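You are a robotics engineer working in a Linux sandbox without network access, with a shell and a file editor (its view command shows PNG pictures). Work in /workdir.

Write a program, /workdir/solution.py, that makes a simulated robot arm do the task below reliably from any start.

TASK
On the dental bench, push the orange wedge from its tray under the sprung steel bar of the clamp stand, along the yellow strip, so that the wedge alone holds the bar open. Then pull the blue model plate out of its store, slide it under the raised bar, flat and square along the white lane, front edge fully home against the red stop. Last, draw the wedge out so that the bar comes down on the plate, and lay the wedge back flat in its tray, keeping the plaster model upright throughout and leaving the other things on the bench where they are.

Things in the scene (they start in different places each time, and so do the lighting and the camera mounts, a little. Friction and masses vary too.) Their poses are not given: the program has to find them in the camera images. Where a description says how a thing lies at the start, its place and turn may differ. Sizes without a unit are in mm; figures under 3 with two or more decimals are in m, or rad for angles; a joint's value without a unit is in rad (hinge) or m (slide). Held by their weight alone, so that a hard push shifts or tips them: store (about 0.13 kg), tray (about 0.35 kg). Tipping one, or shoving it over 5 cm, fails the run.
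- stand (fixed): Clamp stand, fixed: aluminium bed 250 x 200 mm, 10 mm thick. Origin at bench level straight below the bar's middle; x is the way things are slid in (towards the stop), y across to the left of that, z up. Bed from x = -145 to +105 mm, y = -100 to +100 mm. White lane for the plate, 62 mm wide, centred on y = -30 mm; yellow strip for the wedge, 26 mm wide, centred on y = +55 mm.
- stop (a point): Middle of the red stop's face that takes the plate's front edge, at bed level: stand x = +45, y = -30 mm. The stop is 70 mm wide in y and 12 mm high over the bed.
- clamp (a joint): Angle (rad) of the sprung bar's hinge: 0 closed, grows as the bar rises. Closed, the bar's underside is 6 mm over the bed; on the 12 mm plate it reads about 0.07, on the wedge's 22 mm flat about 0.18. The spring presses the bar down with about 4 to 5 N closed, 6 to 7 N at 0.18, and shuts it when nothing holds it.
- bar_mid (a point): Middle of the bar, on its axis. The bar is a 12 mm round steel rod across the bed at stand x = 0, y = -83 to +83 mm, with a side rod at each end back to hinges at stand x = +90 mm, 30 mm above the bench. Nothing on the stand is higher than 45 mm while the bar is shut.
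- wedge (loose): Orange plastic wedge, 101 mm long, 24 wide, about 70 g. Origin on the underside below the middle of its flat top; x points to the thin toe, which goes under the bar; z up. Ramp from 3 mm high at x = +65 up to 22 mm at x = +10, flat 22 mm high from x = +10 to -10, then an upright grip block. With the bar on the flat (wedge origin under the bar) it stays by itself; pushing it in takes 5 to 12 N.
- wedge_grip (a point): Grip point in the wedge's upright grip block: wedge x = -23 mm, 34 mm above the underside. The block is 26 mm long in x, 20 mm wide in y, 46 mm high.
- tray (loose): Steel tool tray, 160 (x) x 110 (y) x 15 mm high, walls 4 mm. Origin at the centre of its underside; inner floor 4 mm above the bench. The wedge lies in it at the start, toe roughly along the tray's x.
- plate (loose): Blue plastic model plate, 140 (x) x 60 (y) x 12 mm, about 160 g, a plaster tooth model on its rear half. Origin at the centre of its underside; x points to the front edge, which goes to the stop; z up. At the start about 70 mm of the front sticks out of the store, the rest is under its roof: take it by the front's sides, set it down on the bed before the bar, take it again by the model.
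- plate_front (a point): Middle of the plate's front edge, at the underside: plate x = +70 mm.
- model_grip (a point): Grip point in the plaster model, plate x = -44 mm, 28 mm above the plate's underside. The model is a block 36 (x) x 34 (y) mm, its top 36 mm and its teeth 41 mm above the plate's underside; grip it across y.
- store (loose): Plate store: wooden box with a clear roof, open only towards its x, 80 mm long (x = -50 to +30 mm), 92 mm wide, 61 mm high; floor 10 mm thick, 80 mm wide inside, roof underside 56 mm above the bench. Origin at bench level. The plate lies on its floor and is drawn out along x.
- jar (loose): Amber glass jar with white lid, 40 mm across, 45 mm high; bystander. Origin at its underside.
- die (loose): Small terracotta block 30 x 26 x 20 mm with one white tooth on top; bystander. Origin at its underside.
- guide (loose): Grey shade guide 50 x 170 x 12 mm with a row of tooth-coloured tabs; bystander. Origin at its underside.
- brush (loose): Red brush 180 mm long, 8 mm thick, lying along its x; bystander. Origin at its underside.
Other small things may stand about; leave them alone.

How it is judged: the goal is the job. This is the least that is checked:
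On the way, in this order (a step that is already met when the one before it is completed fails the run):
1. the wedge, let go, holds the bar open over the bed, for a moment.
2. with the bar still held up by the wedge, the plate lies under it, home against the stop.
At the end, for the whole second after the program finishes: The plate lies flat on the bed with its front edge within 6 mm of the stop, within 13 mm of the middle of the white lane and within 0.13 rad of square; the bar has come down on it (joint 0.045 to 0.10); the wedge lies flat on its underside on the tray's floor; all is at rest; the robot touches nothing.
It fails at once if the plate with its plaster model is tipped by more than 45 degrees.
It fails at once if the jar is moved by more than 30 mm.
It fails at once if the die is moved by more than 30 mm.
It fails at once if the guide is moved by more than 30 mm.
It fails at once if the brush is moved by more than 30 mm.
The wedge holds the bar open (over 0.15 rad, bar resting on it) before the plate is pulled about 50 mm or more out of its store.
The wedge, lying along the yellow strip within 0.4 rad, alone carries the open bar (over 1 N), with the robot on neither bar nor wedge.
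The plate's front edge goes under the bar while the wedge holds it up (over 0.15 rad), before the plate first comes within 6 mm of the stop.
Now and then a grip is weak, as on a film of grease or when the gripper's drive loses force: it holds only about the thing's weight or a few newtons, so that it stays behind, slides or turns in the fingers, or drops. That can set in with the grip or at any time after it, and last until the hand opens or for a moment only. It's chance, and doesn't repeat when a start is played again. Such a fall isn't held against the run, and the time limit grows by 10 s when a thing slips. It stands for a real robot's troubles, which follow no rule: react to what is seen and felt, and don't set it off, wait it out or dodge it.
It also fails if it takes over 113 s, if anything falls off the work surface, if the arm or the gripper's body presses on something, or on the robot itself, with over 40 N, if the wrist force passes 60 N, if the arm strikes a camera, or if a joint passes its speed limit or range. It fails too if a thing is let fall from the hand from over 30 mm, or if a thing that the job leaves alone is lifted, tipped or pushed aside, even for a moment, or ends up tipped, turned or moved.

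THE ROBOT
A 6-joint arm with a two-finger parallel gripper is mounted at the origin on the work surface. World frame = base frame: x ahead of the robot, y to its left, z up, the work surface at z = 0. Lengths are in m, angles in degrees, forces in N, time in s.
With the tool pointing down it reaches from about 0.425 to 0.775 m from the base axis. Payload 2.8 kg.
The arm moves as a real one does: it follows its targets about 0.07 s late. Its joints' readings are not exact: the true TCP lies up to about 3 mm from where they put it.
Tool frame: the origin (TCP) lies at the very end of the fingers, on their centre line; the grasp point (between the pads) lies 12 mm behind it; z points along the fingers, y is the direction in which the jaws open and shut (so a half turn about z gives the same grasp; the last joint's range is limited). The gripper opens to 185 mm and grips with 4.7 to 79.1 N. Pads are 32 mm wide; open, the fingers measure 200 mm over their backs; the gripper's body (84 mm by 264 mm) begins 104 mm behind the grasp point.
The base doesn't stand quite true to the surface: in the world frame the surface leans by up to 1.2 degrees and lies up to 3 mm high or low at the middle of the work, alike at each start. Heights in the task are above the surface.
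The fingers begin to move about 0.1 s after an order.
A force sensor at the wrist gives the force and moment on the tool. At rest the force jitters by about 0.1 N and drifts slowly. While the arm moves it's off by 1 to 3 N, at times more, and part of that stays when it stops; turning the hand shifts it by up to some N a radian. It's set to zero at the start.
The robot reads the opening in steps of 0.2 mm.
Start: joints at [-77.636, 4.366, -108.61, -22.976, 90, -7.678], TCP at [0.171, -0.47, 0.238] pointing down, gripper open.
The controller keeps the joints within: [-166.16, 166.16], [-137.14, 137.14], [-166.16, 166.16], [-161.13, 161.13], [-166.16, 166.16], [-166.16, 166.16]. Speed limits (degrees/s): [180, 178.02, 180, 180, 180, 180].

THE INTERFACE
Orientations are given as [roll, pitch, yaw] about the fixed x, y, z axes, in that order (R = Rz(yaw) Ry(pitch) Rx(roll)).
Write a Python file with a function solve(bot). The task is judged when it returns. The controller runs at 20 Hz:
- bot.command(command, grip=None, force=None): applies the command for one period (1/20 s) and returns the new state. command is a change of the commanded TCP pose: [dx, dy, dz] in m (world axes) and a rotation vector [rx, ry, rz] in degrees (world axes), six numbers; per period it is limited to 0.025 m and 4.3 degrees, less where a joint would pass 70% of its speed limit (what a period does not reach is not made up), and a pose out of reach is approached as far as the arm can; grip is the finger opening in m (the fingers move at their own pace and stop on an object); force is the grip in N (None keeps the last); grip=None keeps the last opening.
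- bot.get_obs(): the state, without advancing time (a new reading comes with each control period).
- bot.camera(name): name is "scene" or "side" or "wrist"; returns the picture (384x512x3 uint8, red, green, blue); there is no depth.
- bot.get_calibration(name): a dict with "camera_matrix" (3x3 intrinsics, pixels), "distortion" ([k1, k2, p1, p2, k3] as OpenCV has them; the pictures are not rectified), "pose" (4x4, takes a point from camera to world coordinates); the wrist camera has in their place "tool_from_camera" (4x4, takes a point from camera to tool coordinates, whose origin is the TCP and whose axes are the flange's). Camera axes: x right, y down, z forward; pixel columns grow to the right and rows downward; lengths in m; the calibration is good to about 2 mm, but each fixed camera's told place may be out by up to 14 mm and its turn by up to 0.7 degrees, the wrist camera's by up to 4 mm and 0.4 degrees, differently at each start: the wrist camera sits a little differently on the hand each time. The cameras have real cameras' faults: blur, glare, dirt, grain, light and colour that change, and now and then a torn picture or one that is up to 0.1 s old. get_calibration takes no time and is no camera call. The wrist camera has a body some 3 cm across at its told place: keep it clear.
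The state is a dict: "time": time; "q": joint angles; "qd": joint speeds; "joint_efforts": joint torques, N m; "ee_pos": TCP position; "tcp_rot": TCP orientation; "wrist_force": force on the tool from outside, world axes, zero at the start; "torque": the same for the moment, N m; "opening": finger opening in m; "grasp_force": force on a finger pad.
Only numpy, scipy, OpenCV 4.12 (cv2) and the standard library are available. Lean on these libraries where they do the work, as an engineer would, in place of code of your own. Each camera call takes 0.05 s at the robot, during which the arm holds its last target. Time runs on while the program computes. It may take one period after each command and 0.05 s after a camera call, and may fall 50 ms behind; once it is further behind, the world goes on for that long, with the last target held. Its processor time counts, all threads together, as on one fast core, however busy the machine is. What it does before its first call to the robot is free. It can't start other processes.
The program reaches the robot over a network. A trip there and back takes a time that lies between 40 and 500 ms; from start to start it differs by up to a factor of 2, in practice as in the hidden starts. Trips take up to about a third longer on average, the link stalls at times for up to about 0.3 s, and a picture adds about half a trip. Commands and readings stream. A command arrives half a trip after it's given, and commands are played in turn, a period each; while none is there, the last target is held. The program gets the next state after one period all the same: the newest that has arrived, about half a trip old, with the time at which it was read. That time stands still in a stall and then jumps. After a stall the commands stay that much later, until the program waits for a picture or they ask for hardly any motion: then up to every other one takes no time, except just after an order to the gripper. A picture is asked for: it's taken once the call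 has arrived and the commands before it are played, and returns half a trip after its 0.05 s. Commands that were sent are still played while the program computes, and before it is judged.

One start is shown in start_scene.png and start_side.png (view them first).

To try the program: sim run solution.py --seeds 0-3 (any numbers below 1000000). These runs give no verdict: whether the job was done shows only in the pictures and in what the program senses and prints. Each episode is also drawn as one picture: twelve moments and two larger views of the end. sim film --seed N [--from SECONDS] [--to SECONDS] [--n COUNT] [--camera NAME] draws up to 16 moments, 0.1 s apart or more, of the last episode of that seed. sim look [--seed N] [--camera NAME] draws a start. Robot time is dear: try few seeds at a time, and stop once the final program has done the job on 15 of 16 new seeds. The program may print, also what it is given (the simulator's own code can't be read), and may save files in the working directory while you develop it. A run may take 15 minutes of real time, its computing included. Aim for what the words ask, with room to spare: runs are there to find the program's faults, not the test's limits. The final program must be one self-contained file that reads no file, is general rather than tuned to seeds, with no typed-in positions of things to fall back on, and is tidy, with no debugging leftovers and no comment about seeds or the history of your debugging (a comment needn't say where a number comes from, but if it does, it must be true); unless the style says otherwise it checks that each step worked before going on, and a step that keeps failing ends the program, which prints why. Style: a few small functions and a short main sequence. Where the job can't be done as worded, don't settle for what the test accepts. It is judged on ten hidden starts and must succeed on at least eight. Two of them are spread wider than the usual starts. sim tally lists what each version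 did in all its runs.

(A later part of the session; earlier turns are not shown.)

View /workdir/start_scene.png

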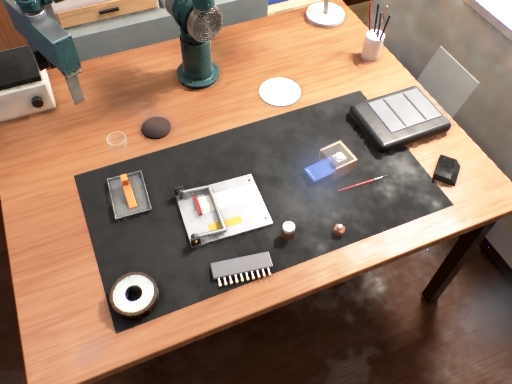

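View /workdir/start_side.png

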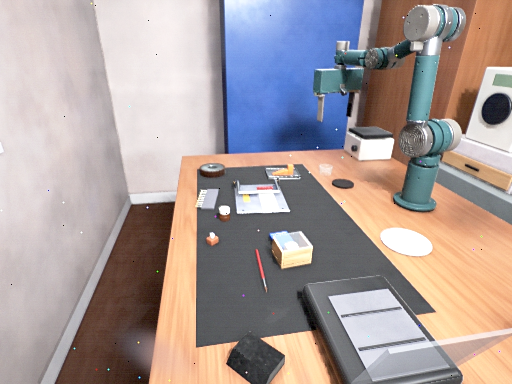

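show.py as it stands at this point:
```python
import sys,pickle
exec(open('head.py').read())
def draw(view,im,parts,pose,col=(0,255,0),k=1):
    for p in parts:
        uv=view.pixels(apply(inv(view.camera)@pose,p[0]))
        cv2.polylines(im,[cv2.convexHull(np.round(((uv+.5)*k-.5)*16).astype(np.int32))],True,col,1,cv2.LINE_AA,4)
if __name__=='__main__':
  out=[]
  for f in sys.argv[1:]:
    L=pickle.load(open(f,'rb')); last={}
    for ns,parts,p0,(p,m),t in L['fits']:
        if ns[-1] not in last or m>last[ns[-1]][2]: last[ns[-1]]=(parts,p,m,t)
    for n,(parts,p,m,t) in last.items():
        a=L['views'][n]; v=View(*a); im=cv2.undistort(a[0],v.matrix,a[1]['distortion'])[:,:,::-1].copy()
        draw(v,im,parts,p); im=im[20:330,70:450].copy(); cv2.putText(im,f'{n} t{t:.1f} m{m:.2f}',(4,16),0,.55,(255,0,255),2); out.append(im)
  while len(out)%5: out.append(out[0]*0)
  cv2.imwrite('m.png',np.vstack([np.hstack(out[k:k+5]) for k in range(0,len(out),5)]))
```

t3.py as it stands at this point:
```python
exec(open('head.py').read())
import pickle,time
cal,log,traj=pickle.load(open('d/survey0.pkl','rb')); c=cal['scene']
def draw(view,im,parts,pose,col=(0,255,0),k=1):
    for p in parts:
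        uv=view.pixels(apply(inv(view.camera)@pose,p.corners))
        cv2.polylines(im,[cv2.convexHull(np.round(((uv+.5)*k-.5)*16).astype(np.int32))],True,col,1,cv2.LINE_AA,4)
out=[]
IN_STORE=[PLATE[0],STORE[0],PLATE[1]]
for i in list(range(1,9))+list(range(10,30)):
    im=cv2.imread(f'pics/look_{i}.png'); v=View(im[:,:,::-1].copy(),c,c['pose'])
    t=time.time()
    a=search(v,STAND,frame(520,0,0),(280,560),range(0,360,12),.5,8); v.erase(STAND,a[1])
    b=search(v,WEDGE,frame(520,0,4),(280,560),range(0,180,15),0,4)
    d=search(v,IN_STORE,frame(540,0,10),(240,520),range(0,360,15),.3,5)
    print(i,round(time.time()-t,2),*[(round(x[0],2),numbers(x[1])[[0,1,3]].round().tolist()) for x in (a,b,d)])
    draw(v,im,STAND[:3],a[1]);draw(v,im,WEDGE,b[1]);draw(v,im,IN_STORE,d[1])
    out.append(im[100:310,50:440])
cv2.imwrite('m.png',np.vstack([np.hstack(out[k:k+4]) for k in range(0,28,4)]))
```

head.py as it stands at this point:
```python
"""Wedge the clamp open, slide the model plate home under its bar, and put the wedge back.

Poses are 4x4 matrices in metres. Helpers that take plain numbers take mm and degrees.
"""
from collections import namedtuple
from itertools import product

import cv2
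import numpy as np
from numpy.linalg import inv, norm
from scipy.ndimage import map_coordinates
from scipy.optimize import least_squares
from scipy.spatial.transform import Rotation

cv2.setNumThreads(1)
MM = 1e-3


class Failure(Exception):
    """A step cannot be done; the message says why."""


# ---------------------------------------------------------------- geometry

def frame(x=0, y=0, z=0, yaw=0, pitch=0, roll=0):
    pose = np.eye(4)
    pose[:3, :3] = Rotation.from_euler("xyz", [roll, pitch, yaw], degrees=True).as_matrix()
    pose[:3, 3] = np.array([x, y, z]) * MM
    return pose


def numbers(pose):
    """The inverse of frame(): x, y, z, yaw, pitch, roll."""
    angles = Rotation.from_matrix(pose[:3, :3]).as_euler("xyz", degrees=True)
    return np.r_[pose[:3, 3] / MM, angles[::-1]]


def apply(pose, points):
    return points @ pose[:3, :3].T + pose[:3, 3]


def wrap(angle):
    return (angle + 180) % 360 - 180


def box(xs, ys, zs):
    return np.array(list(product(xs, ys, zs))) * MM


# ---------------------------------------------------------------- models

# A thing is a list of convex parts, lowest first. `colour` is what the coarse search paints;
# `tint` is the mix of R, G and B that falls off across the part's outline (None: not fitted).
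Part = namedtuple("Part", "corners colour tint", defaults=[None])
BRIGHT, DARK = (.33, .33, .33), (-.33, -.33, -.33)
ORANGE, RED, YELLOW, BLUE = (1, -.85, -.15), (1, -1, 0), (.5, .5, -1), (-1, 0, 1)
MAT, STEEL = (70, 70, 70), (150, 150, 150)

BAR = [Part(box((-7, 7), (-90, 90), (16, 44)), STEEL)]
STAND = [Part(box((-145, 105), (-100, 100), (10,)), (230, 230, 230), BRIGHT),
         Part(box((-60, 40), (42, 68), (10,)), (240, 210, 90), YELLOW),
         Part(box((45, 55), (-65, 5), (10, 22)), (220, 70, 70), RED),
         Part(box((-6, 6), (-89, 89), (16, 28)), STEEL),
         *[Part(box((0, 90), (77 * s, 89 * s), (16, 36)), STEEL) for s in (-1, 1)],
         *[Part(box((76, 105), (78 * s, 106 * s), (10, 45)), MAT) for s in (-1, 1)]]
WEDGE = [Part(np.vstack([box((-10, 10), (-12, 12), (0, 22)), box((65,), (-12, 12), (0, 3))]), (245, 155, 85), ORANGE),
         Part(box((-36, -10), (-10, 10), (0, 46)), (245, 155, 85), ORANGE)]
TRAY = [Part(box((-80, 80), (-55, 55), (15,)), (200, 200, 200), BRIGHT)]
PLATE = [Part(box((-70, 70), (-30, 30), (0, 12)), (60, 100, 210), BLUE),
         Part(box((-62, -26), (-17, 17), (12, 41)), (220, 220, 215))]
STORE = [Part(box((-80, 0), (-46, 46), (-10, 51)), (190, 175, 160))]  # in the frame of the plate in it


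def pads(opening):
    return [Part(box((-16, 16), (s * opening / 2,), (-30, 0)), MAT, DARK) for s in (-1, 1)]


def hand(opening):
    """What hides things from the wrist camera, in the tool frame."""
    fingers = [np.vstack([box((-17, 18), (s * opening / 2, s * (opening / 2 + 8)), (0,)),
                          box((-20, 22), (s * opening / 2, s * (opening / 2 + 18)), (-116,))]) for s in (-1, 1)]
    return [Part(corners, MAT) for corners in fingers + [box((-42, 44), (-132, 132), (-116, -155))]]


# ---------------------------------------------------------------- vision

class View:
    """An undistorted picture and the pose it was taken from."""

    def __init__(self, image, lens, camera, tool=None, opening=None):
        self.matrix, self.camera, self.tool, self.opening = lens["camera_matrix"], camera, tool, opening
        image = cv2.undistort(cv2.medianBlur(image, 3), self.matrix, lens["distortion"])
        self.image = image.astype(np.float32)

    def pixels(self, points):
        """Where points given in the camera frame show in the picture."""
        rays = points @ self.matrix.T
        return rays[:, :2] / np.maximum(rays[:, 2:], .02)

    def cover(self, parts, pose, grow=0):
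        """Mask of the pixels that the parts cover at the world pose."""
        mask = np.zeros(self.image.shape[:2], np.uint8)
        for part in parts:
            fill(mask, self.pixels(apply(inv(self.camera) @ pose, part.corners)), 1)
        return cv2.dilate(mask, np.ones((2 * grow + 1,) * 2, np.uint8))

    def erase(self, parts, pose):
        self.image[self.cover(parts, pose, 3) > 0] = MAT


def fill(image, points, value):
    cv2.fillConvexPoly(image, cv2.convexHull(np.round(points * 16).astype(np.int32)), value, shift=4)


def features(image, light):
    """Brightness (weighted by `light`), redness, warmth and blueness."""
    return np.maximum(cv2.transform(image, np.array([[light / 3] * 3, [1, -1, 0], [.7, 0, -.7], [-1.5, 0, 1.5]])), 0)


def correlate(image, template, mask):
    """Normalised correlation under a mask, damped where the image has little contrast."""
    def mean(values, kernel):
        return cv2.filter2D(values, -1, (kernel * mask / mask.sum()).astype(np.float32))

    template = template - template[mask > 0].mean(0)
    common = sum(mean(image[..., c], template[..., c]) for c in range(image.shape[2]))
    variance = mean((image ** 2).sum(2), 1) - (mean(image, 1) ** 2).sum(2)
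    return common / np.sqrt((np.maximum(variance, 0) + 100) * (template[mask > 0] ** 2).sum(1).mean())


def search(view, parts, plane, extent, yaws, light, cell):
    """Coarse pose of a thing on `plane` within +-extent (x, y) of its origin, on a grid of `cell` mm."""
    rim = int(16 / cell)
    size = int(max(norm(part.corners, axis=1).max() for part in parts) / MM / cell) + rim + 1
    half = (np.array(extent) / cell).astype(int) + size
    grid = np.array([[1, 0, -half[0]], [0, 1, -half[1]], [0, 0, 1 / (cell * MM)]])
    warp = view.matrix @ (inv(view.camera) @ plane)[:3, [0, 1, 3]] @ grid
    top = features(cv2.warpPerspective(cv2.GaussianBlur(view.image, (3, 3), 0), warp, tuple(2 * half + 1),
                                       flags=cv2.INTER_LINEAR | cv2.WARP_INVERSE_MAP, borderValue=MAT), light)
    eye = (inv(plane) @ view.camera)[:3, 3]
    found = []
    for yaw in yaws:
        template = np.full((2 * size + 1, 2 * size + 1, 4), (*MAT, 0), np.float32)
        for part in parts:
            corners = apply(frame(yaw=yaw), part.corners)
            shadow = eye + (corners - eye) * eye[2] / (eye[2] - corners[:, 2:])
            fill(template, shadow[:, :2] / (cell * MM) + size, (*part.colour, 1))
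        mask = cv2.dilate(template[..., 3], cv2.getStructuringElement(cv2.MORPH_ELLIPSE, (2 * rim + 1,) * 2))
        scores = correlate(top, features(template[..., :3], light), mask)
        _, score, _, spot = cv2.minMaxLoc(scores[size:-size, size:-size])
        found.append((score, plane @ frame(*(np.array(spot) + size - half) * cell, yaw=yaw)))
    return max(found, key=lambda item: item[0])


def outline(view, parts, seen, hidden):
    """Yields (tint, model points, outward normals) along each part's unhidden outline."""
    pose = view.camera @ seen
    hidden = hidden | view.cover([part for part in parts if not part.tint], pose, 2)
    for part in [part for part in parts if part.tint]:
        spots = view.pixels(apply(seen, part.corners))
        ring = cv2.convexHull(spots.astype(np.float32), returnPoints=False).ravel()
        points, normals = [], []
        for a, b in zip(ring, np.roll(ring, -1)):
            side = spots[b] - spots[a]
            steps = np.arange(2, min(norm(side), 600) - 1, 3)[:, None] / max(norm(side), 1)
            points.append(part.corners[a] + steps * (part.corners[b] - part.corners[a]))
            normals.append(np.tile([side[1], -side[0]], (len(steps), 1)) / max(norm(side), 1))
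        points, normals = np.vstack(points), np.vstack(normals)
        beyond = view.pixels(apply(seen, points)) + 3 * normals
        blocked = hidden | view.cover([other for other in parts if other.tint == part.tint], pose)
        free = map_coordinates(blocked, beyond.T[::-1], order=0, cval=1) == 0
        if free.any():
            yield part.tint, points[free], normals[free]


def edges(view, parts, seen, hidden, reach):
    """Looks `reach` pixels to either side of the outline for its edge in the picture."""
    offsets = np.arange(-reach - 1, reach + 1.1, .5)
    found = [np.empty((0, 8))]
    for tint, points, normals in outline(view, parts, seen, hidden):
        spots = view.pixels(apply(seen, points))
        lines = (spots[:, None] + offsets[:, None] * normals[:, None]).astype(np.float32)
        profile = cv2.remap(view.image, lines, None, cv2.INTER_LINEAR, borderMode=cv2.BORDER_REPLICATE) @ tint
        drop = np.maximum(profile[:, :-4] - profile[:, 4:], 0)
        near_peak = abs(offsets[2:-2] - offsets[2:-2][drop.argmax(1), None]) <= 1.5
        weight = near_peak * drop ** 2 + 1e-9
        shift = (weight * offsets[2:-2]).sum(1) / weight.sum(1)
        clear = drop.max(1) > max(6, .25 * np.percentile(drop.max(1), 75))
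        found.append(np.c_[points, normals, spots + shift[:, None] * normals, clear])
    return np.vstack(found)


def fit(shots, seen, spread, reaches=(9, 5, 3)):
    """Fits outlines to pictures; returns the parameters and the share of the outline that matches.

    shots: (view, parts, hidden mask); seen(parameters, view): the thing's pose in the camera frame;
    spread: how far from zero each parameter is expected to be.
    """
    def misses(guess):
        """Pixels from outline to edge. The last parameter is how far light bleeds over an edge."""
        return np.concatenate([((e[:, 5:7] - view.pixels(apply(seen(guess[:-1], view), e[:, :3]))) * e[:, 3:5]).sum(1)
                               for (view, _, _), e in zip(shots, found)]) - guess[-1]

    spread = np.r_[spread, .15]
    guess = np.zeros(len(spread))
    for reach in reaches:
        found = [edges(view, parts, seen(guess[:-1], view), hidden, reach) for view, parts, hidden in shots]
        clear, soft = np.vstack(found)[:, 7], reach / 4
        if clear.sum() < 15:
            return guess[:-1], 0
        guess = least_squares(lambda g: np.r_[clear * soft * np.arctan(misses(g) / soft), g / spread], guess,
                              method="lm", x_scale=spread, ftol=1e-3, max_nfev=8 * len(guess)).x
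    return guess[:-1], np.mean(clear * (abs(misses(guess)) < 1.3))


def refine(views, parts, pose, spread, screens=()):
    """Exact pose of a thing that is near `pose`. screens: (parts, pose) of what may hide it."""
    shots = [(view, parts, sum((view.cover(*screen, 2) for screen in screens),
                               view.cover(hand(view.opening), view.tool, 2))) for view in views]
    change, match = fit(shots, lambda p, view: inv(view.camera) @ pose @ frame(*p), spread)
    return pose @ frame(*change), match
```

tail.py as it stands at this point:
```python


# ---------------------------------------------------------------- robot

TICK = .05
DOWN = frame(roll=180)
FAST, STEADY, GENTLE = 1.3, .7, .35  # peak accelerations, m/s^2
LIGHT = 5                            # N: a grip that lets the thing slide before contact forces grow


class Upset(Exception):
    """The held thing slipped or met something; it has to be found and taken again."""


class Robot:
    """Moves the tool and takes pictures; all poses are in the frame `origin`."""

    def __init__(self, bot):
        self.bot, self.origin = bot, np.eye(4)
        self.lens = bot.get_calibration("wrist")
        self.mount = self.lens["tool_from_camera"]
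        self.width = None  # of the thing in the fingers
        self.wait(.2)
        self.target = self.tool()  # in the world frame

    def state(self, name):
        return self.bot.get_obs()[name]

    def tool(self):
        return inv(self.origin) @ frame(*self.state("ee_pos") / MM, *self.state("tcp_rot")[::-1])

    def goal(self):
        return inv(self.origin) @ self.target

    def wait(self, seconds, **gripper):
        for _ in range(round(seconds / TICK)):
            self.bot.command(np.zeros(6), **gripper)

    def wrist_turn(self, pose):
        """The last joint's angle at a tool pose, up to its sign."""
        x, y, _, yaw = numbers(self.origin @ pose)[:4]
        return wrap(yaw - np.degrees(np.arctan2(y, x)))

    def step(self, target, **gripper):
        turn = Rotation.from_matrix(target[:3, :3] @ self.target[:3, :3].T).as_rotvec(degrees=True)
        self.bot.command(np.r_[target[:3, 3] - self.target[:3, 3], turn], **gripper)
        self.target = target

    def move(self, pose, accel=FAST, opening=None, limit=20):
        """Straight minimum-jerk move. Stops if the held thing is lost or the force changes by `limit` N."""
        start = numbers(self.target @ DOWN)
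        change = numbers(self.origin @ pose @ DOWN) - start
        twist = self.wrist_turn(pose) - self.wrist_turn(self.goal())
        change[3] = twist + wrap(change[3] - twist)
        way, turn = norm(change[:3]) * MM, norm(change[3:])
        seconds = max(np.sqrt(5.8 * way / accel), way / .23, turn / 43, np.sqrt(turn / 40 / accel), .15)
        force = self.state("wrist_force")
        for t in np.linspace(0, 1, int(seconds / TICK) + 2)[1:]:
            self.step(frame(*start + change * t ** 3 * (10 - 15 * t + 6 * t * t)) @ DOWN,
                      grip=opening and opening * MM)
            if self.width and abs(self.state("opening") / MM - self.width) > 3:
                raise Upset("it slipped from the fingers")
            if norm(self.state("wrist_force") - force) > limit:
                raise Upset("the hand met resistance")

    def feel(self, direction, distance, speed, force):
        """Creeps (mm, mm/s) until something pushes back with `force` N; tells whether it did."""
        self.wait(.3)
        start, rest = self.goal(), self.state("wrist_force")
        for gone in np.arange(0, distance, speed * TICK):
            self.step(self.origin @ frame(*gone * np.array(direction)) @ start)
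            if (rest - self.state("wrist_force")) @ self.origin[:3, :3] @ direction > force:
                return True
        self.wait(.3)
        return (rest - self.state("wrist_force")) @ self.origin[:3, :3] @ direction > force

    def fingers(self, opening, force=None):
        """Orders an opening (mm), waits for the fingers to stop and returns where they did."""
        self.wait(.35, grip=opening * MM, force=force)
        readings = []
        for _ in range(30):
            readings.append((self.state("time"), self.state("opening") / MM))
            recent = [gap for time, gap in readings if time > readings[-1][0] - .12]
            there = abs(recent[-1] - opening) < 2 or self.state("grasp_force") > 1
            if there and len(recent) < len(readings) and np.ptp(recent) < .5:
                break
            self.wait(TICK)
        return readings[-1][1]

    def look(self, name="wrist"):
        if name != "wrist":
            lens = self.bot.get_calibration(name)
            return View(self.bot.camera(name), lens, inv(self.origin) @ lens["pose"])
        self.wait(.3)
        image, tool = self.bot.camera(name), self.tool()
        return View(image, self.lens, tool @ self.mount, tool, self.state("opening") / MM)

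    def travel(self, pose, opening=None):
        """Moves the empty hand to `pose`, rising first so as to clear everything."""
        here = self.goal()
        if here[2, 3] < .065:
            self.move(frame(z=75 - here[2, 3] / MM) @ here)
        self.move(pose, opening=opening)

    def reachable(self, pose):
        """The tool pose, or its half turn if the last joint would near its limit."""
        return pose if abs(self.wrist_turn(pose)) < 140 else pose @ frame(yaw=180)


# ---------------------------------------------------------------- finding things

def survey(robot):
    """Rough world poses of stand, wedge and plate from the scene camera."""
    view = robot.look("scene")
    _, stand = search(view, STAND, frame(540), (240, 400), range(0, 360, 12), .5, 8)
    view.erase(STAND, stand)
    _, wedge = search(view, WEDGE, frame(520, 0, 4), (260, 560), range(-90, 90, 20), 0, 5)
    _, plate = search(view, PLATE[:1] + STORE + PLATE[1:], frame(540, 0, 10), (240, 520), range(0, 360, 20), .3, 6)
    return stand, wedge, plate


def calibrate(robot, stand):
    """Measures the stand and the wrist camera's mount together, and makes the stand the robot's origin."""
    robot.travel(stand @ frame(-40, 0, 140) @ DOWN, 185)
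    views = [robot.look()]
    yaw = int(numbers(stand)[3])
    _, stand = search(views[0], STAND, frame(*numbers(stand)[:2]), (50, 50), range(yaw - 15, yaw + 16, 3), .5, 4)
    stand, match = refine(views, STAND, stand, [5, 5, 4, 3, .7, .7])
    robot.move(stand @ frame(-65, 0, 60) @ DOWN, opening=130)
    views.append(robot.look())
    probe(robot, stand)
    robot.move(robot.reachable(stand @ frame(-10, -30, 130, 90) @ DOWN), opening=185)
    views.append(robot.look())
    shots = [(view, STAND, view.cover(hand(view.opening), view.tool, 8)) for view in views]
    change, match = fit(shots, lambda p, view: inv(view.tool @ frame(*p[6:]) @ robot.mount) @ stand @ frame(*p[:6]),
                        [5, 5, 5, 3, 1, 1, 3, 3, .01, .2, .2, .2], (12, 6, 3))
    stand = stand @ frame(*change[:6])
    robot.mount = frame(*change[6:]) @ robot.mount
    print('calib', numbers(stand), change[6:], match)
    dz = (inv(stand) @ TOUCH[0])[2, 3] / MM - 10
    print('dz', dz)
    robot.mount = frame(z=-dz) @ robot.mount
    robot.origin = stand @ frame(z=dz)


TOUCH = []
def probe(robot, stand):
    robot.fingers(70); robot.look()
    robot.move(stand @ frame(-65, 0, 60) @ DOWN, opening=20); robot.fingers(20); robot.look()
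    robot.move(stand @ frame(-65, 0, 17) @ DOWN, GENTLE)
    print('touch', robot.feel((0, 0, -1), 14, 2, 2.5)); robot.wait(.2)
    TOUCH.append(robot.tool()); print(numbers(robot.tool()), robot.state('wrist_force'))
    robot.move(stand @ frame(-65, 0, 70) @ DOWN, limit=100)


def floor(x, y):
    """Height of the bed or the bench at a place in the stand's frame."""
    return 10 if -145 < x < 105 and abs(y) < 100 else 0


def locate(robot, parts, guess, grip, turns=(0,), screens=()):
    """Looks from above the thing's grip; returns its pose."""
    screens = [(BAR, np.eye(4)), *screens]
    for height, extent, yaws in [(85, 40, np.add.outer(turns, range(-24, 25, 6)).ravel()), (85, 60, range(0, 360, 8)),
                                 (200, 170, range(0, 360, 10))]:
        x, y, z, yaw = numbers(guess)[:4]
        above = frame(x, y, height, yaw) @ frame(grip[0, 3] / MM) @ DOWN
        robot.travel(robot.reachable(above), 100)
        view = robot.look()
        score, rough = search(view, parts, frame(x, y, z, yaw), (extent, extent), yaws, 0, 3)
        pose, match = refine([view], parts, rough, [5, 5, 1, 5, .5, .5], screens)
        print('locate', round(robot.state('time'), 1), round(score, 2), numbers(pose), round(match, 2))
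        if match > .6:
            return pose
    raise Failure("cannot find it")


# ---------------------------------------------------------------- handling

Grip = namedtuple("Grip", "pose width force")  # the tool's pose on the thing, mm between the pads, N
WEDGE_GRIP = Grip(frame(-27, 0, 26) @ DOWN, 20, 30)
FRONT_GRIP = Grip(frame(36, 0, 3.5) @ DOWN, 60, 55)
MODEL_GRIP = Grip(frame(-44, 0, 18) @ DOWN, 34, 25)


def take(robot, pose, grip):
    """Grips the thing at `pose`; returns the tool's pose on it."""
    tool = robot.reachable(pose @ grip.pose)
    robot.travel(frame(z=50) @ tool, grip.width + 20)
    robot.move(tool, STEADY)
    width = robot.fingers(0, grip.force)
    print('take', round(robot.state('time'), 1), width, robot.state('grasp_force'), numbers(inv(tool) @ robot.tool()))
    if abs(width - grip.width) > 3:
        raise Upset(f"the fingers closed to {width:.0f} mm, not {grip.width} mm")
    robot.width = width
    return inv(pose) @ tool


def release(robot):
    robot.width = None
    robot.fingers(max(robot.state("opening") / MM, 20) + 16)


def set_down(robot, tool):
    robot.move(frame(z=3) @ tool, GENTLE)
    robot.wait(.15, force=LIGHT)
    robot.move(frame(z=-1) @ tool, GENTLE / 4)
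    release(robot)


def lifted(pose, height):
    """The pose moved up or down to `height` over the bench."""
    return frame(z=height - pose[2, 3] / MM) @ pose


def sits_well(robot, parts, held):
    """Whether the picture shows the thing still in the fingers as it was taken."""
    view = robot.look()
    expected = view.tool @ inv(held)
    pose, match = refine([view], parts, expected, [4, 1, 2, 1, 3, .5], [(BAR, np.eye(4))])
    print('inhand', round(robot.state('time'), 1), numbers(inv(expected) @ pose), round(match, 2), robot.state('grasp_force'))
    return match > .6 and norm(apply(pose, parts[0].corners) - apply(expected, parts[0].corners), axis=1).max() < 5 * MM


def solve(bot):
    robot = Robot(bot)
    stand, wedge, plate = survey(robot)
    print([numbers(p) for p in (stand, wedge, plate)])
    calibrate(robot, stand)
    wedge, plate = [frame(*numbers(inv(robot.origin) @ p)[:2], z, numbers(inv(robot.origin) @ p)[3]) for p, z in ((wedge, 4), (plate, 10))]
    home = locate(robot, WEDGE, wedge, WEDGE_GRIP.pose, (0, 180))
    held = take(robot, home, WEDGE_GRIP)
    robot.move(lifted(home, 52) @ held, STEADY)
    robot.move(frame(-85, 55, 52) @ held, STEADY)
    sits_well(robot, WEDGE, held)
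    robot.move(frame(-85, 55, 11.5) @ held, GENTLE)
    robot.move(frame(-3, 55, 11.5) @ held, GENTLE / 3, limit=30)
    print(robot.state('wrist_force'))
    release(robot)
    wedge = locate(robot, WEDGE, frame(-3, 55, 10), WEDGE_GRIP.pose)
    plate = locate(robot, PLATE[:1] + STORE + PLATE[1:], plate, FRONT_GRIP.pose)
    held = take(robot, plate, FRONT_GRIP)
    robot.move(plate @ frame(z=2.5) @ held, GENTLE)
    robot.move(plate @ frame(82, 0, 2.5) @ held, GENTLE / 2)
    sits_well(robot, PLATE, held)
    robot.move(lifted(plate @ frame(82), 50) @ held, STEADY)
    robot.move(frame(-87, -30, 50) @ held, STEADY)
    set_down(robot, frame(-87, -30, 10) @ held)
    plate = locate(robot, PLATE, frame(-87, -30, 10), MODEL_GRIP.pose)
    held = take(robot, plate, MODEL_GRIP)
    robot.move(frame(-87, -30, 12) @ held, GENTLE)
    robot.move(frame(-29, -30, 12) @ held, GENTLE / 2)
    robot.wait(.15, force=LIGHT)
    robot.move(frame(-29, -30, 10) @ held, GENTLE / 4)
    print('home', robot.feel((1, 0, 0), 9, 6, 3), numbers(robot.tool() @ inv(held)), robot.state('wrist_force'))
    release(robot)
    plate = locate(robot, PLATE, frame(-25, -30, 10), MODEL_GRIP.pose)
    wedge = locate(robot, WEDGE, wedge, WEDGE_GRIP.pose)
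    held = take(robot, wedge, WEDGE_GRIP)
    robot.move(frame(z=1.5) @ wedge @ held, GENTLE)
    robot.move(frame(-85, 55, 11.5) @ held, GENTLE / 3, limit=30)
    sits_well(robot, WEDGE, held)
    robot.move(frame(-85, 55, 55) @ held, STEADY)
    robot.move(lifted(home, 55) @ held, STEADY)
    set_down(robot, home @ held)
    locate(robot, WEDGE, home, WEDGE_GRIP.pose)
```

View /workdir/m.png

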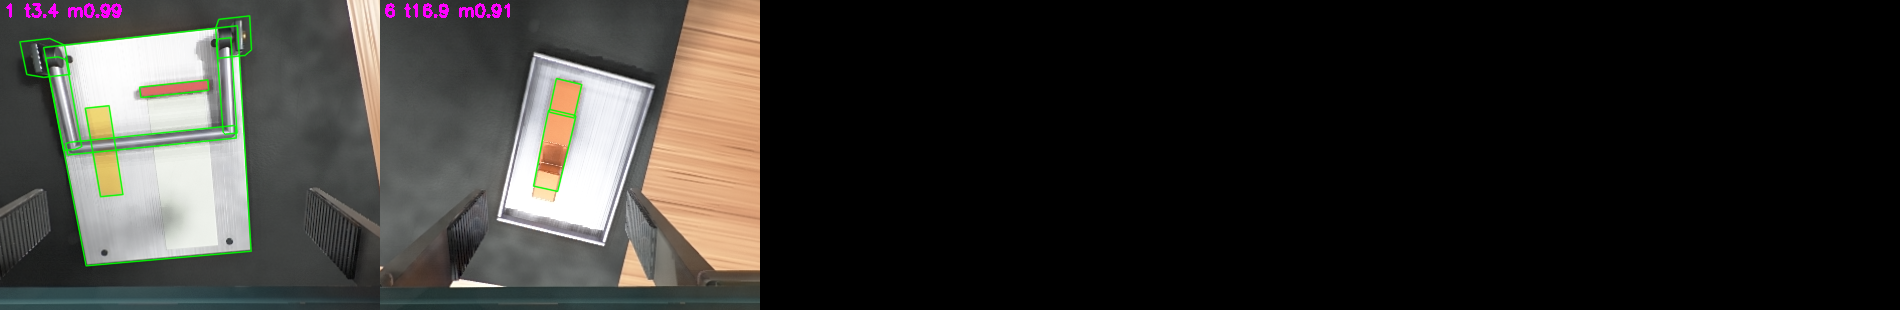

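```bash
cd /workdir; cat > t5.py <<'E'
exec(open('head.py').read())
import pickle,time
cal,log,traj=pickle.load(open('d/survey0.pkl','rb')); c=cal['scene']
GT={1:(630,200,-105),2:(565,285,-105),3:(410,235,-120),4:(525,215,-105),5:(580,165,-90),6:(530,310,-105),7:(640,195,-120),8:(450,355,-60),10:(560,310,-90),11:(400,240,-75),12:(465,215,-60),13:(420,275,-120),14:(490,290,-90),15:(515,330,-75),16:(390,230,-105),17:(595,285,-105),18:(550,245,-105),19:(525,270,-75),20:(495,270,-105),21:(495,300,-105),22:(510,170,-60),23:(535,205,-105),24:(600,345,-60),25:(550,280,-105),26:(575,260,-90),27:(480,200,-120),28:(465,330,-75),29:(505,230,-120)}
V={}
for i in GT:
    im=cv2.imread(f'pics/look_{i}.png'); v=View(im[:,:,::-1].copy(),c,c['pose'])
    a=search(v,STAND,frame(540),(240,400),range(0,360,12),.5,8); v.erase(STAND,a[1]); V[i]=v
for light,col in ((.5,(60,100,210)),(.8,(60,100,210)),(.5,(110,140,210)),(1,(110,140,210)),(1.5,(110,140,210))):
  P=[PLATE[0]._replace(colour=col),STORE[0],PLATE[1]]; bad=[];S=[]
  for i,v in V.items():
    s,p=search(v,P,frame(540,0,10),(240,520),range(0,360,20),light,6); n=numbers(p); S.append(s)
    if norm(n[:2]-GT[i][:2])>35 or abs(wrap(n[3]-GT[i][2]))>26: bad.append((i,round(s,2),n[[0,1,3]].round().tolist()))
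  print(light,col,round(min(S),2),bad)
E
python3 t5.py
```

```text
0.5 (60, 100, 210) 0.28 [(12, 0.28, [600.0, -42.0, 0.0]), (15, 0.77, [480.0, 294.0, 0.0]), (19, 0.52, [570.0, 168.0, 120.0]), (23, 0.75, [510.0, 132.0, 60.0]), (24, 0.75, [588.0, 276.0, 20.0])]
0.8 (60, 100, 210) 0.3 [(12, 0.3, [660.0, 30.0, -100.0])]
0.5 (110, 140, 210) 0.31 [(12, 0.31, [666.0, 30.0, -100.0]), (19, 0.51, [570.0, 162.0, 120.0])]
1 (110, 140, 210) 0.4 []
1.5 (110, 140, 210) 0.47 []
```

```bash
cd /workdir; python3 - <<'E'
s=open('head.py').read()
s=s.replace("(60, 100, 210), BLUE","(110, 140, 210), BLUE")
open('head.py','w').write(s)
s=open('tail.py').read()
a=s.index("def floor(")
s=s[:a].replace("(240, 520), range(0, 360, 20), .3, 6)","(240, 520), range(0, 360, 20), 1.2, 6)")+'''def level(pose, z):
    """The pose laid flat at height z."""
    x, y, _, yaw = numbers(pose)[:4]
    return frame(x, y, z, yaw)


def near(pose, other, mm, degrees):
    gap = numbers(inv(other) @ pose)
    return np.all(abs(gap[:3]) < mm) and np.all(abs(gap[3:]) < degrees)


def hover(robot, pose, grip):
    """Takes the open hand to look down on the grip of the thing at `pose`."""
    robot.travel(robot.reachable(level(pose @ frame(grip.x), 85) @ DOWN), grip.width + 18)
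    return robot.look()


def glance(robot, thing, pose, screens=()):
    """The pose of a thing that should be lying flat at `pose`, or None if it isn't there."""
    view = hover(robot, pose, thing.grip)
    _, rough = search(view, thing.parts, pose, (25, 12), (-8, 0, 8), thing.light, 3)
    pose, match = refine([view], thing.parts, rough, [5, 5, .3, 5, .3, .3], [(BAR, frame()), *screens])
    print('glance', thing.name, round(robot.state('time'), 1), round(_, 2), numbers(pose), round(match, 2))
    return pose if match > .75 else None


def locate(robot, thing, guess, screens=()):
    """Searches round `guess` and measures the thing from two sides."""
    for height, extent in (150, 110), (220, 200), (150, 110):
        robot.travel(robot.reachable(level(guess @ frame(0, 50), height) @ DOWN), 185)
        views = [robot.look()]
        score, rough = search(views[0], thing.parts, level(guess, 6), (extent, extent), range(0, 360, 10), thing.light, 4)
        rough = min((rough @ twin for twin in thing.twins), key=lambda pose: abs(numbers(inv(guess) @ pose)[3]))
        views.append(hover(robot, rough, thing.grip))
        fits = []
        for twin in thing.twins:
            pose, _ = refine(views[1:], thing.parts, rough @ twin, [8, 8, 2, 8, 1, 1], [(BAR, frame()), *screens])
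            fits.append(refine(views, thing.parts, pose, [5, 5, 6, 5, 4, 4], [(BAR, frame()), *screens]))
        pose, match = max(fits, key=lambda item: item[1])
        print('locate', thing.name, round(robot.state('time'), 1), round(score, 2), numbers(rough), numbers(pose), [round(m, 2) for _, m in fits])
        if match > .7:
            return pose
    raise Failure(f"cannot find the {thing.name}")


def check(robot, thing, pose, screens=()):
    """Where the thing that was left at `pose` really is."""
    found = glance(robot, thing, pose, screens)
    return locate(robot, thing, pose, screens) if found is None else found


# ---------------------------------------------------------------- handling

Grip = namedtuple("Grip", "x z width force")  # fingertips in the thing's frame and its width (mm), N
Thing = namedtuple("Thing", "name parts light twins grip")  # twins: poses that look alike from above
THE_WEDGE = Thing("wedge", WEDGE, 0, [frame(), frame(25, yaw=180)], Grip(-27, 26, 20, 30))
STORED_PLATE = Thing("plate", PLATE[:1] + STORE + PLATE[1:], .6, [frame()], Grip(36, 3.5, 60, 55))
FREE_PLATE = Thing("plate", PLATE, 0, [frame()], Grip(-44, 18, 34, 25))

CARRY = 53  # mm: underside of a carried thing, clear of the hinges and the jar
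WEDGE_READY, WEDGE_IN = frame(-85, 55, 10), frame(-3, 55, 10)
PLATE_READY, PLATE_HOME = frame(-87, -30, 10), frame(-25, -30, 10)


def take(robot, thing, pose):
    """Grips the thing at `pose`; returns the tool's pose on it."""
    grip = thing.grip
    tool = robot.reachable(pose @ frame(grip.x, 0, grip.z) @ DOWN)
    robot.travel(lifted(tool, 80), grip.width + 18)
    robot.move(tool, STEADY)
    width = robot.fingers(0, grip.force)
    print('take', round(robot.state('time'), 1), round(width, 1), robot.state('grasp_force'), numbers(inv(tool) @ robot.tool())[:3])
    if abs(width - grip.width) > 3:
        raise Upset(f"the fingers closed to {width:.0f} mm, not {grip.width} mm")
    robot.width = width
    return inv(pose) @ tool


def release(robot):
    robot.width = None
    robot.fingers(max(robot.state("opening") / MM, 20) + 16)


def set_down(robot, tool):
    robot.move(frame(z=3) @ tool, GENTLE)
    robot.wait(.15, force=LIGHT)
    robot.move(frame(z=-1) @ tool, GENTLE / 4)
    release(robot)


def lifted(pose, height):
    """The pose moved up or down to `height` over the bench."""
    return frame(z=height - pose[2, 3] / MM) @ pose


def confirm_hold(robot, thing, held):
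    """Checks in a picture that the thing still sits in the fingers as it was taken."""
    view = robot.look()
    expected = view.tool @ inv(held)
    pose, match = refine([view], thing.parts, expected, [4, 1, 1, 1, 3, .5], [(BAR, frame())])
    print('inhand', round(robot.state('time'), 1), numbers(inv(expected) @ pose), round(match, 2), robot.state('grasp_force'))
    if match < .6 or not near(pose, expected, 3.5, 4):
        raise Upset("it has shifted in the fingers")


def solve(bot):
    robot = Robot(bot)
    stand, wedge, plate = survey(robot)
    print([numbers(p) for p in (stand, wedge, plate)])
    calibrate(robot, stand)
    home = locate(robot, THE_WEDGE, inv(robot.origin) @ wedge)
    home = level(home, home[2, 3] / MM)
    held = take(robot, THE_WEDGE, home)
    robot.move(lifted(home, 52) @ held, STEADY)
    robot.move(frame(-85, 55, 52) @ held, STEADY)
    confirm_hold(robot, THE_WEDGE, held)
    robot.move(frame(-85, 55, 11.5) @ held, GENTLE)
    robot.move(frame(-3, 55, 11.5) @ held, GENTLE / 3, limit=30)
    print(robot.state('wrist_force'))
    release(robot)
    wedge = check(robot, THE_WEDGE, WEDGE_IN)
    plate = locate(robot, STORED_PLATE, inv(robot.origin) @ plate)
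    plate = level(plate, plate[2, 3] / MM)
    held = take(robot, STORED_PLATE, plate)
    robot.move(plate @ frame(z=2.5) @ held, GENTLE)
    robot.move(plate @ frame(82, 0, 2.5) @ held, GENTLE / 2)
    confirm_hold(robot, FREE_PLATE, held)
    robot.move(lifted(plate @ frame(82), 50) @ held, STEADY)
    robot.move(frame(-87, -30, 50) @ held, STEADY)
    set_down(robot, frame(-87, -30, 10) @ held)
    plate = check(robot, FREE_PLATE, PLATE_READY)
    held = take(robot, FREE_PLATE, plate)
    robot.move(frame(-87, -30, 12) @ held, GENTLE)
    robot.move(frame(-29, -30, 12) @ held, GENTLE / 2)
    robot.wait(.15, force=LIGHT)
    robot.move(frame(-29, -30, 10) @ held, GENTLE / 4)
    print('home', robot.feel((1, 0, 0), 9, 6, 3), numbers(robot.tool() @ inv(held)), robot.state('wrist_force'))
    release(robot)
    plate = check(robot, FREE_PLATE, PLATE_HOME)
    wedge = check(robot, THE_WEDGE, wedge)
    held = take(robot, THE_WEDGE, wedge)
    robot.move(frame(z=1.5) @ wedge @ held, GENTLE)
    robot.move(frame(-85, 55, 11.5) @ held, GENTLE / 3, limit=30)
    confirm_hold(robot, THE_WEDGE, held)
    robot.move(frame(-85, 55, 55) @ held, STEADY)
    robot.move(lifted(home, 55) @ held, STEADY)
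    set_down(robot, home @ held)
    check(robot, THE_WEDGE, home)
'''
open('tail.py','w').write(s)
E
cat head.py tail.py devwrap.py > dev.py; sim run dev.py --seeds 0-1
```

```text
seed 0: ran (29.31 s, 1.54 s of it while the program computed)
  peaks (forces smoothed over 0.04 s; joint_speed as a share of its limit): {'wrist_N': 16.85, 'joint_speed': 0.49}
  printed:
    [array([ 460.,  -72.,    0., -108.,    0.,    0.]), array([ 450., -435.,    4.,  -10.,    0.,    0.]), array([ 456., -438.,   10.,  180.,    0.,    0.])]
    touch True
    [ 501.04  -16.38   12.98 -104.05    0.24  179.71] [-4.87  0.37 11.  ]
    calib [ 484.08  -84.27    4.28 -104.01    0.15   -0.52] [ 5.16 -1.06 -0.   -0.02  0.09 -0.12] 0.9705882352941176
    dz -1.4860990483373513
    locate wedge 21.7 0.64 [350.36  83.06   6.    94.01   0.     0.  ] [348.41  79.49   0.74  87.02  -1.41  -1.36] [np.float64(0.56), np.float64(0.43)]
    locate wedge 25.1 0.8 [346.3   83.78   6.    84.01   0.     0.  ] [345.91  79.59   0.39  85.18  -1.41   2.15] [np.float64(0.59), np.float64(0.43)]
    locate wedge 27.9 0.64 [350.36  83.06   6.    94.01   0.     0.  ] [347.81  79.23   0.63  87.19  -1.58  -1.59] [np.float64(0.58), np.float64(0.44)]
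    Traceback (most recent call last):
      File "/workdir/dev.py", line 543, in solve
        try: _solve(_Bot(bot))
             ~~~~~~^^^^^^^^^^^
      File "/workdir/dev.py", line 487, in solve
        home = locate(robot, THE_WEDGE, inv(robot.origin) @ wedge)
      File "/workdir/dev.py", line 419, in locate
        raise Failure(f"cannot find the {thing.name}")
    program.Failure: cannot find the wedge
    
    LOG d/run_2260999.pkl
seed 1: ran (38.99 s, 1.41 s of it while the program computed)
  peaks (forces smoothed over 0.04 s; joint_speed as a share of its limit): {'wrist_N': 14.47, 'joint_speed': 0.65}
  printed:
    [array([556.,   0.,   0., -72.,   0.,   0.]), array([ 415., -295.,    4.,  -10.,    0.,    0.]), array([ 582.,  270.,   10., -100.,    0.,    0.])]
    touch True
    [531.8   63.2   12.56 -77.34   0.1  179.61] [-7.74  0.25 10.6 ]
    calib [545.17  -4.87   2.09 -77.31  -0.21  -0.59] [ 4.11  2.08  0.   -0.04  0.28 -0.04] 0.9358974358974359
    dz 0.7364805437266124
    locate wedge 20.5 0.81 [ 251.35 -198.12    6.     67.31    0.      0.  ] [ 252.79 -198.55    2.19   71.54   -2.85   -0.17] [np.float64(0.91), np.float64(0.74)]
    take 22.0 19.8 29.99017685651779 [-0.33  0.28 -0.07]
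    inhand 25.4 [ 0.6   0.34 -0.03  0.21 -0.27 -0.  ] 1.0 29.99007672071457
    [-0.55  1.35 -8.02]
    glance wedge 30.2 0.75 [-1.82 54.55 10.02  0.69 -0.01 -0.07] 0.85
    locate plate 33.5 0.81 [-256.94  103.62    6.    -32.69    0.      0.  ] [-258.43  100.7    10.49  -29.88   -2.24   -1.28] [np.float64(0.96)]
    take 35.1 59.7 54.97212052345276 [1.09 0.11 0.51]
    inhand 37.6 [ 6.71  0.1   0.01 -0.03  0.37 -0.01] 0.98 54.97057020664215
    Traceback (most recent call last):
      File "/workdir/dev.py", line 543, in solve
        try: _solve(_Bot(bot))
             ~~~~~~^^^^^^^^^^^
      File "/workdir/dev.py", line 503, in solve
        confirm_hold(robot, FREE_PLATE, held)
        ~~~~~~~~~~~~^^^^^^^^^^^^^^^^^^^^^^^^^
      File "/workdir/dev.py", line 479, in confirm_hold
        raise Upset("it has shifted in the fingers")
    program.Upset: it has shifted in the fingers
    
    LOG d/run_2261093.pkl
seed 0 drawn, picture: /workdir/pics/film_8_0.png
seed 1 drawn, picture: /workdir/pics/film_8_1.png
2 run
```

```bash
cd /workdir; python3 show.py d/run_2260999.pkl d/run_2261093.pkl
```

View /workdir/m.png

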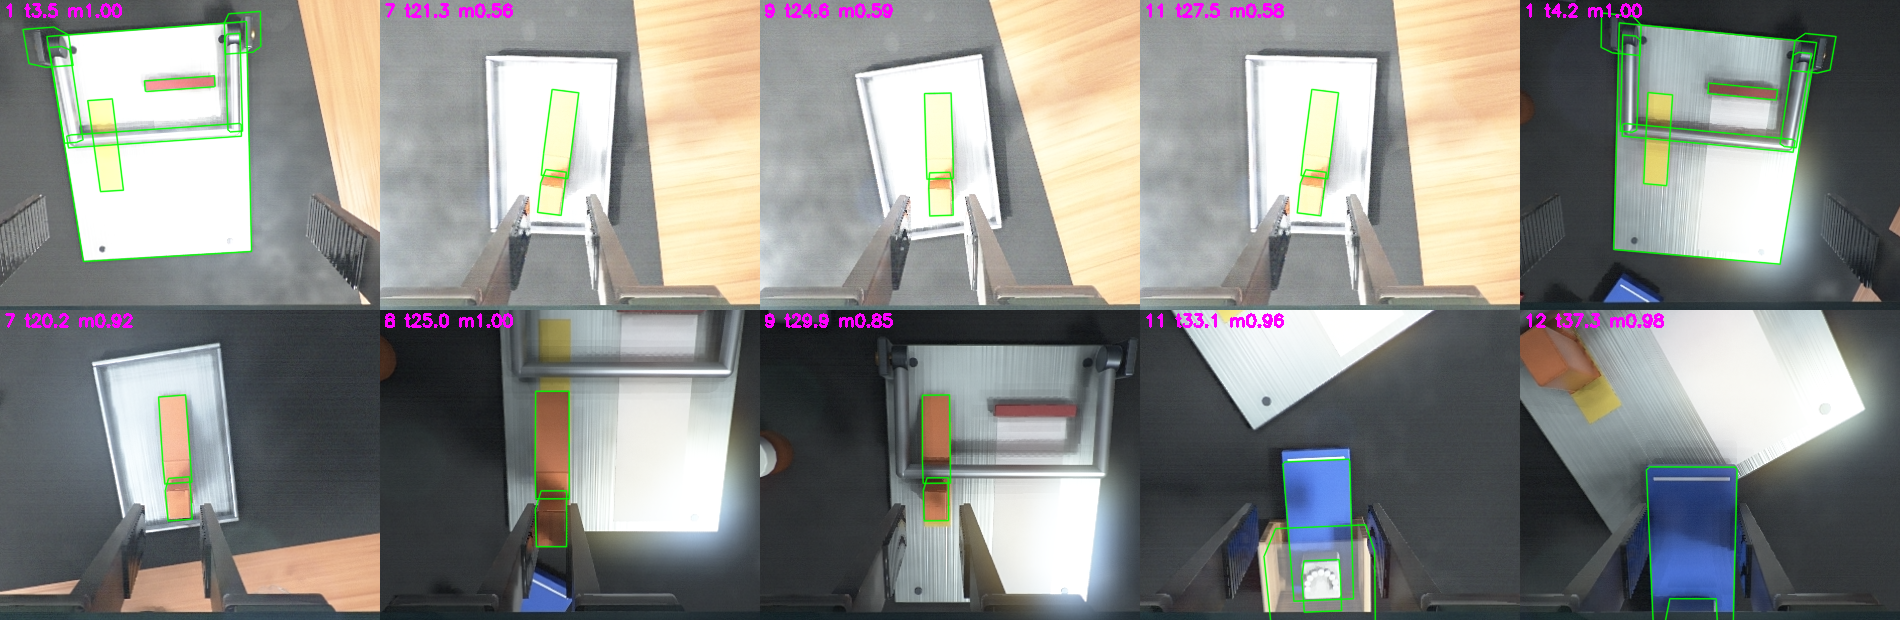

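```bash
cd /workdir; python3 - <<'E'
s=open('head.py').read()
s=s.replace('''BRIGHT, DARK = (.33, .33, .33), (-.33, -.33, -.33)
ORANGE, RED, YELLOW, BLUE = (1, -.85, -.15), (1, -1, 0), (.5, .5, -1), (-1, 0, 1)
''','''BRIGHT, RED, YELLOW, BLUE = [(.33, .33, .33)], [(1, -1, 0)], [(.5, .5, -1)], [(-1, 0, 1)]
DARK = [(-.33,) * 3]
ORANGE = RED + YELLOW  # red tells it from the yellow strip, but overexposure turns it yellow
''')
s=s.replace('''        profile = cv2.remap(view.image, lines, None, cv2.INTER_LINEAR, borderMode=cv2.BORDER_REPLICATE) @ tint
        drop = np.maximum(profile[:, :-4] - profile[:, 4:], 0)
''','''        colours = cv2.remap(view.image, lines, None, cv2.INTER_LINEAR, borderMode=cv2.BORDER_REPLICATE)
        for mix in tint:
            profile = np.maximum.accumulate((colours @ mix)[:, ::-1], 1)[:, ::-1]  # fills in marks inside the outline
            drop = profile[:, :-4] - profile[:, 4:]
            if np.percentile(drop.max(1), 30) > 15:
                break
''')
s=s.replace("np.r_[clear * soft * np.arctan","np.r_[.5 * clear * soft * np.arctan")
open('head.py','w').write(s)
E
cat > t6.py <<'E'
exec(open('head.py').read())
import pickle
np.set_printoptions(precision=2,suppress=True,linewidth=200)
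for f,dz in (('2259375',3.79),('2260999',-1.49),('2261093',.74)):
    L=pickle.load(open(f'd/run_{f}.pkl','rb')); V=[View(*a) for a in L['views']]
    mount=L['views'][1][1]['tool_from_camera']
    def tips(op): return [Part(box((-16,16),(s*op/2,),(0,-30)),MAT,DARK) for s in (-1,1)]
    for sub in ([2],[3],[4],[2,3,4],[2,4]):
        shots=[]
        for i in sub:
            v=V[i]; hid=np.zeros((384,512),np.uint8)
            for s in (-1,1): hid|=v.cover([Part(box((14,26),(s*(v.opening/2+2),s*(v.opening/2+8)),(-5,-40)),MAT),Part(box((-20,26),(s*(v.opening/2),s*(v.opening/2+8)),(-25,-40)),MAT)],v.tool,2)
            shots.append((v,tips(v.opening),hid))
        p,m=fit(shots,lambda p,v:inv(mount)@frame(*p),[4,4,4],(9,5,3)); print(f,sub,p,round(m,2),'dz',dz)
    for ns,parts,p0,(p,m),t in L['fits']:
        if len(ns)==2:
            P=WEDGE if len(parts)==2 else PLATE[:1]+STORE+PLATE[1:]
            q,m2=refine([V[n] for n in ns],P,p0,[5,5,4,5,.4,.4]); q3,m3=refine([V[n] for n in ns],P,p0,[5,5,4,5,3,3]); print(ns,numbers(q),round(m2,2),numbers(q3),round(m3,2))
E
python3 t6.py
```

```text
2259375 [2] [-0.15  0.61  0.52] 0.93 dz 3.79
2259375 [3] [-0.24  0.56  0.34] 0.87 dz 3.79
2259375 [4] [-0.28  0.62 -0.06] 0.95 dz 3.79
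2259375 [2, 3, 4] [-0.22  0.59  0.52] 0.9 dz 3.79
2259375 [2, 4] [-0.16  0.61  0.53] 0.94 dz 3.79
2260999 [2] [-2.76  1.67 -4.28] 0.93 dz -1.49
2260999 [3] [-2.51  1.58 -3.53] 0.82 dz -1.49
2260999 [4] [ 2.31  1.38 -2.05] 0 dz -1.49
2260999 [2, 3, 4] [-2.91  1.62 -4.34] 0.77 dz -1.49
2260999 [2, 4] [-2.82  1.64 -4.28] 0.76 dz -1.49
[6, 7] [347.22  79.42   4.11  86.33  -0.07  -0.15] 0.82 [348.15  79.38   3.73  87.19  -0.35  -2.17] 0.86
[6, 7] [349.14 107.7    6.29 -93.77   0.07  -0.16] 0.6 [349.15 107.77   6.21 -93.88   0.18  -0.14] 0.62
[8, 9] [346.33  79.11   4.24  86.15  -0.03   0.16] 0.85 [345.98  79.13   4.45  85.82   0.18   0.86] 0.87
[8, 9] [348.61 107.21   5.69 -94.67   0.22  -0.4 ] 0.7 [347.82 107.22   5.15 -93.93   0.18  -1.89] 0.75
[10, 11] [346.38  79.32   3.75  86.24  -0.06  -0.  ] 0.8 [347.37  79.25   3.74  87.2   -0.04  -1.96] 0.86
[10, 11] [348.24 107.5    5.46 -93.72   0.06  -0.35] 0.59 [348.01 107.42   5.49 -93.58  -0.14  -0.8 ] 0.6
2261093 [2] [-2.35 -1.96 -2.94] 0.93 dz 0.74
2261093 [3] [-2.49 -2.16 -1.95] 0.92 dz 0.74
2261093 [4] [-0.39 -2.37  0.41] 0.88 dz 0.74
2261093 [2, 3, 4] [-2.35 -2.13 -2.79] 0.94 dz 0.74
2261093 [2, 4] [-2.01 -2.12 -2.84] 0.93 dz 0.74
[6, 7] [ 252.7  -198.6     3.18   71.47   -0.1    -0.03] 0.89 [ 252.69 -198.79    3.99   71.53   -0.7    -0.19] 0.91
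[6, 7] [ 261.99 -173.37    4.59 -110.04    0.03    0.56] 0.72 [ 262.1  -173.58    4.72 -110.17   -0.23    0.83] 0.74
[10, 11] [-249.93   96.11   10.86  -30.04   -0.42    0.12] 0.99 [-250.03   95.98   10.27  -29.99   -1.1    -0.77] 0.96
```

```bash
cd /workdir; cat > t7.py <<'E'
exec(open('head.py').read())
import pickle,sys
def panel(v,raw,parts,pose,k=5):
    hid=v.cover(hand(v.opening),v.tool,2)|v.cover(BAR,frame(),2)
    e=edges(v,parts,inv(v.camera)@pose,hid,3)
    im=cv2.resize(cv2.undistort(raw[0],v.matrix,raw[1]['distortion'])[:,:,::-1],None,fx=k,fy=k,interpolation=cv2.INTER_CUBIC)
    sp=v.pixels(apply(inv(v.camera)@pose,e[:,:3]))
    for a,b,c in zip(sp,e[:,5:7],e[:,7]):
        cv2.circle(im,tuple(((a+.5)*k).astype(int).tolist()),2,(0,160,0),-1); cv2.circle(im,tuple(((b+.5)*k).astype(int).tolist()),2,(255,0,0) if c else (0,0,0),-1)
    x,y=(sp.mean(0)*k).astype(int); return cv2.getRectSubPix(im,(310,800),(int(x),int(y)))
if __name__=='__main__':
  out=[]
  for f,idx in (('2260999',[(6,7)]),('2261093',[(6,7),(8,),(9,)])):
    L=pickle.load(open(f'd/run_{f}.pkl','rb')); V=[View(*a) for a in L['views']]
    for ns in idx:
        p0=max([x for x in L['fits'] if tuple(x[0])==ns],key=lambda x:x[3][1])[3][0]
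        q,m=refine([V[n] for n in ns],WEDGE,p0,[5,5,2,5,.4,.4],[(BAR,frame())])
        for n in ns: out.append(panel(V[n],L['views'][n],WEDGE,q))
  cv2.imwrite('m.png',np.hstack(out))
E
python3 t7.py
```

View /workdir/m.png

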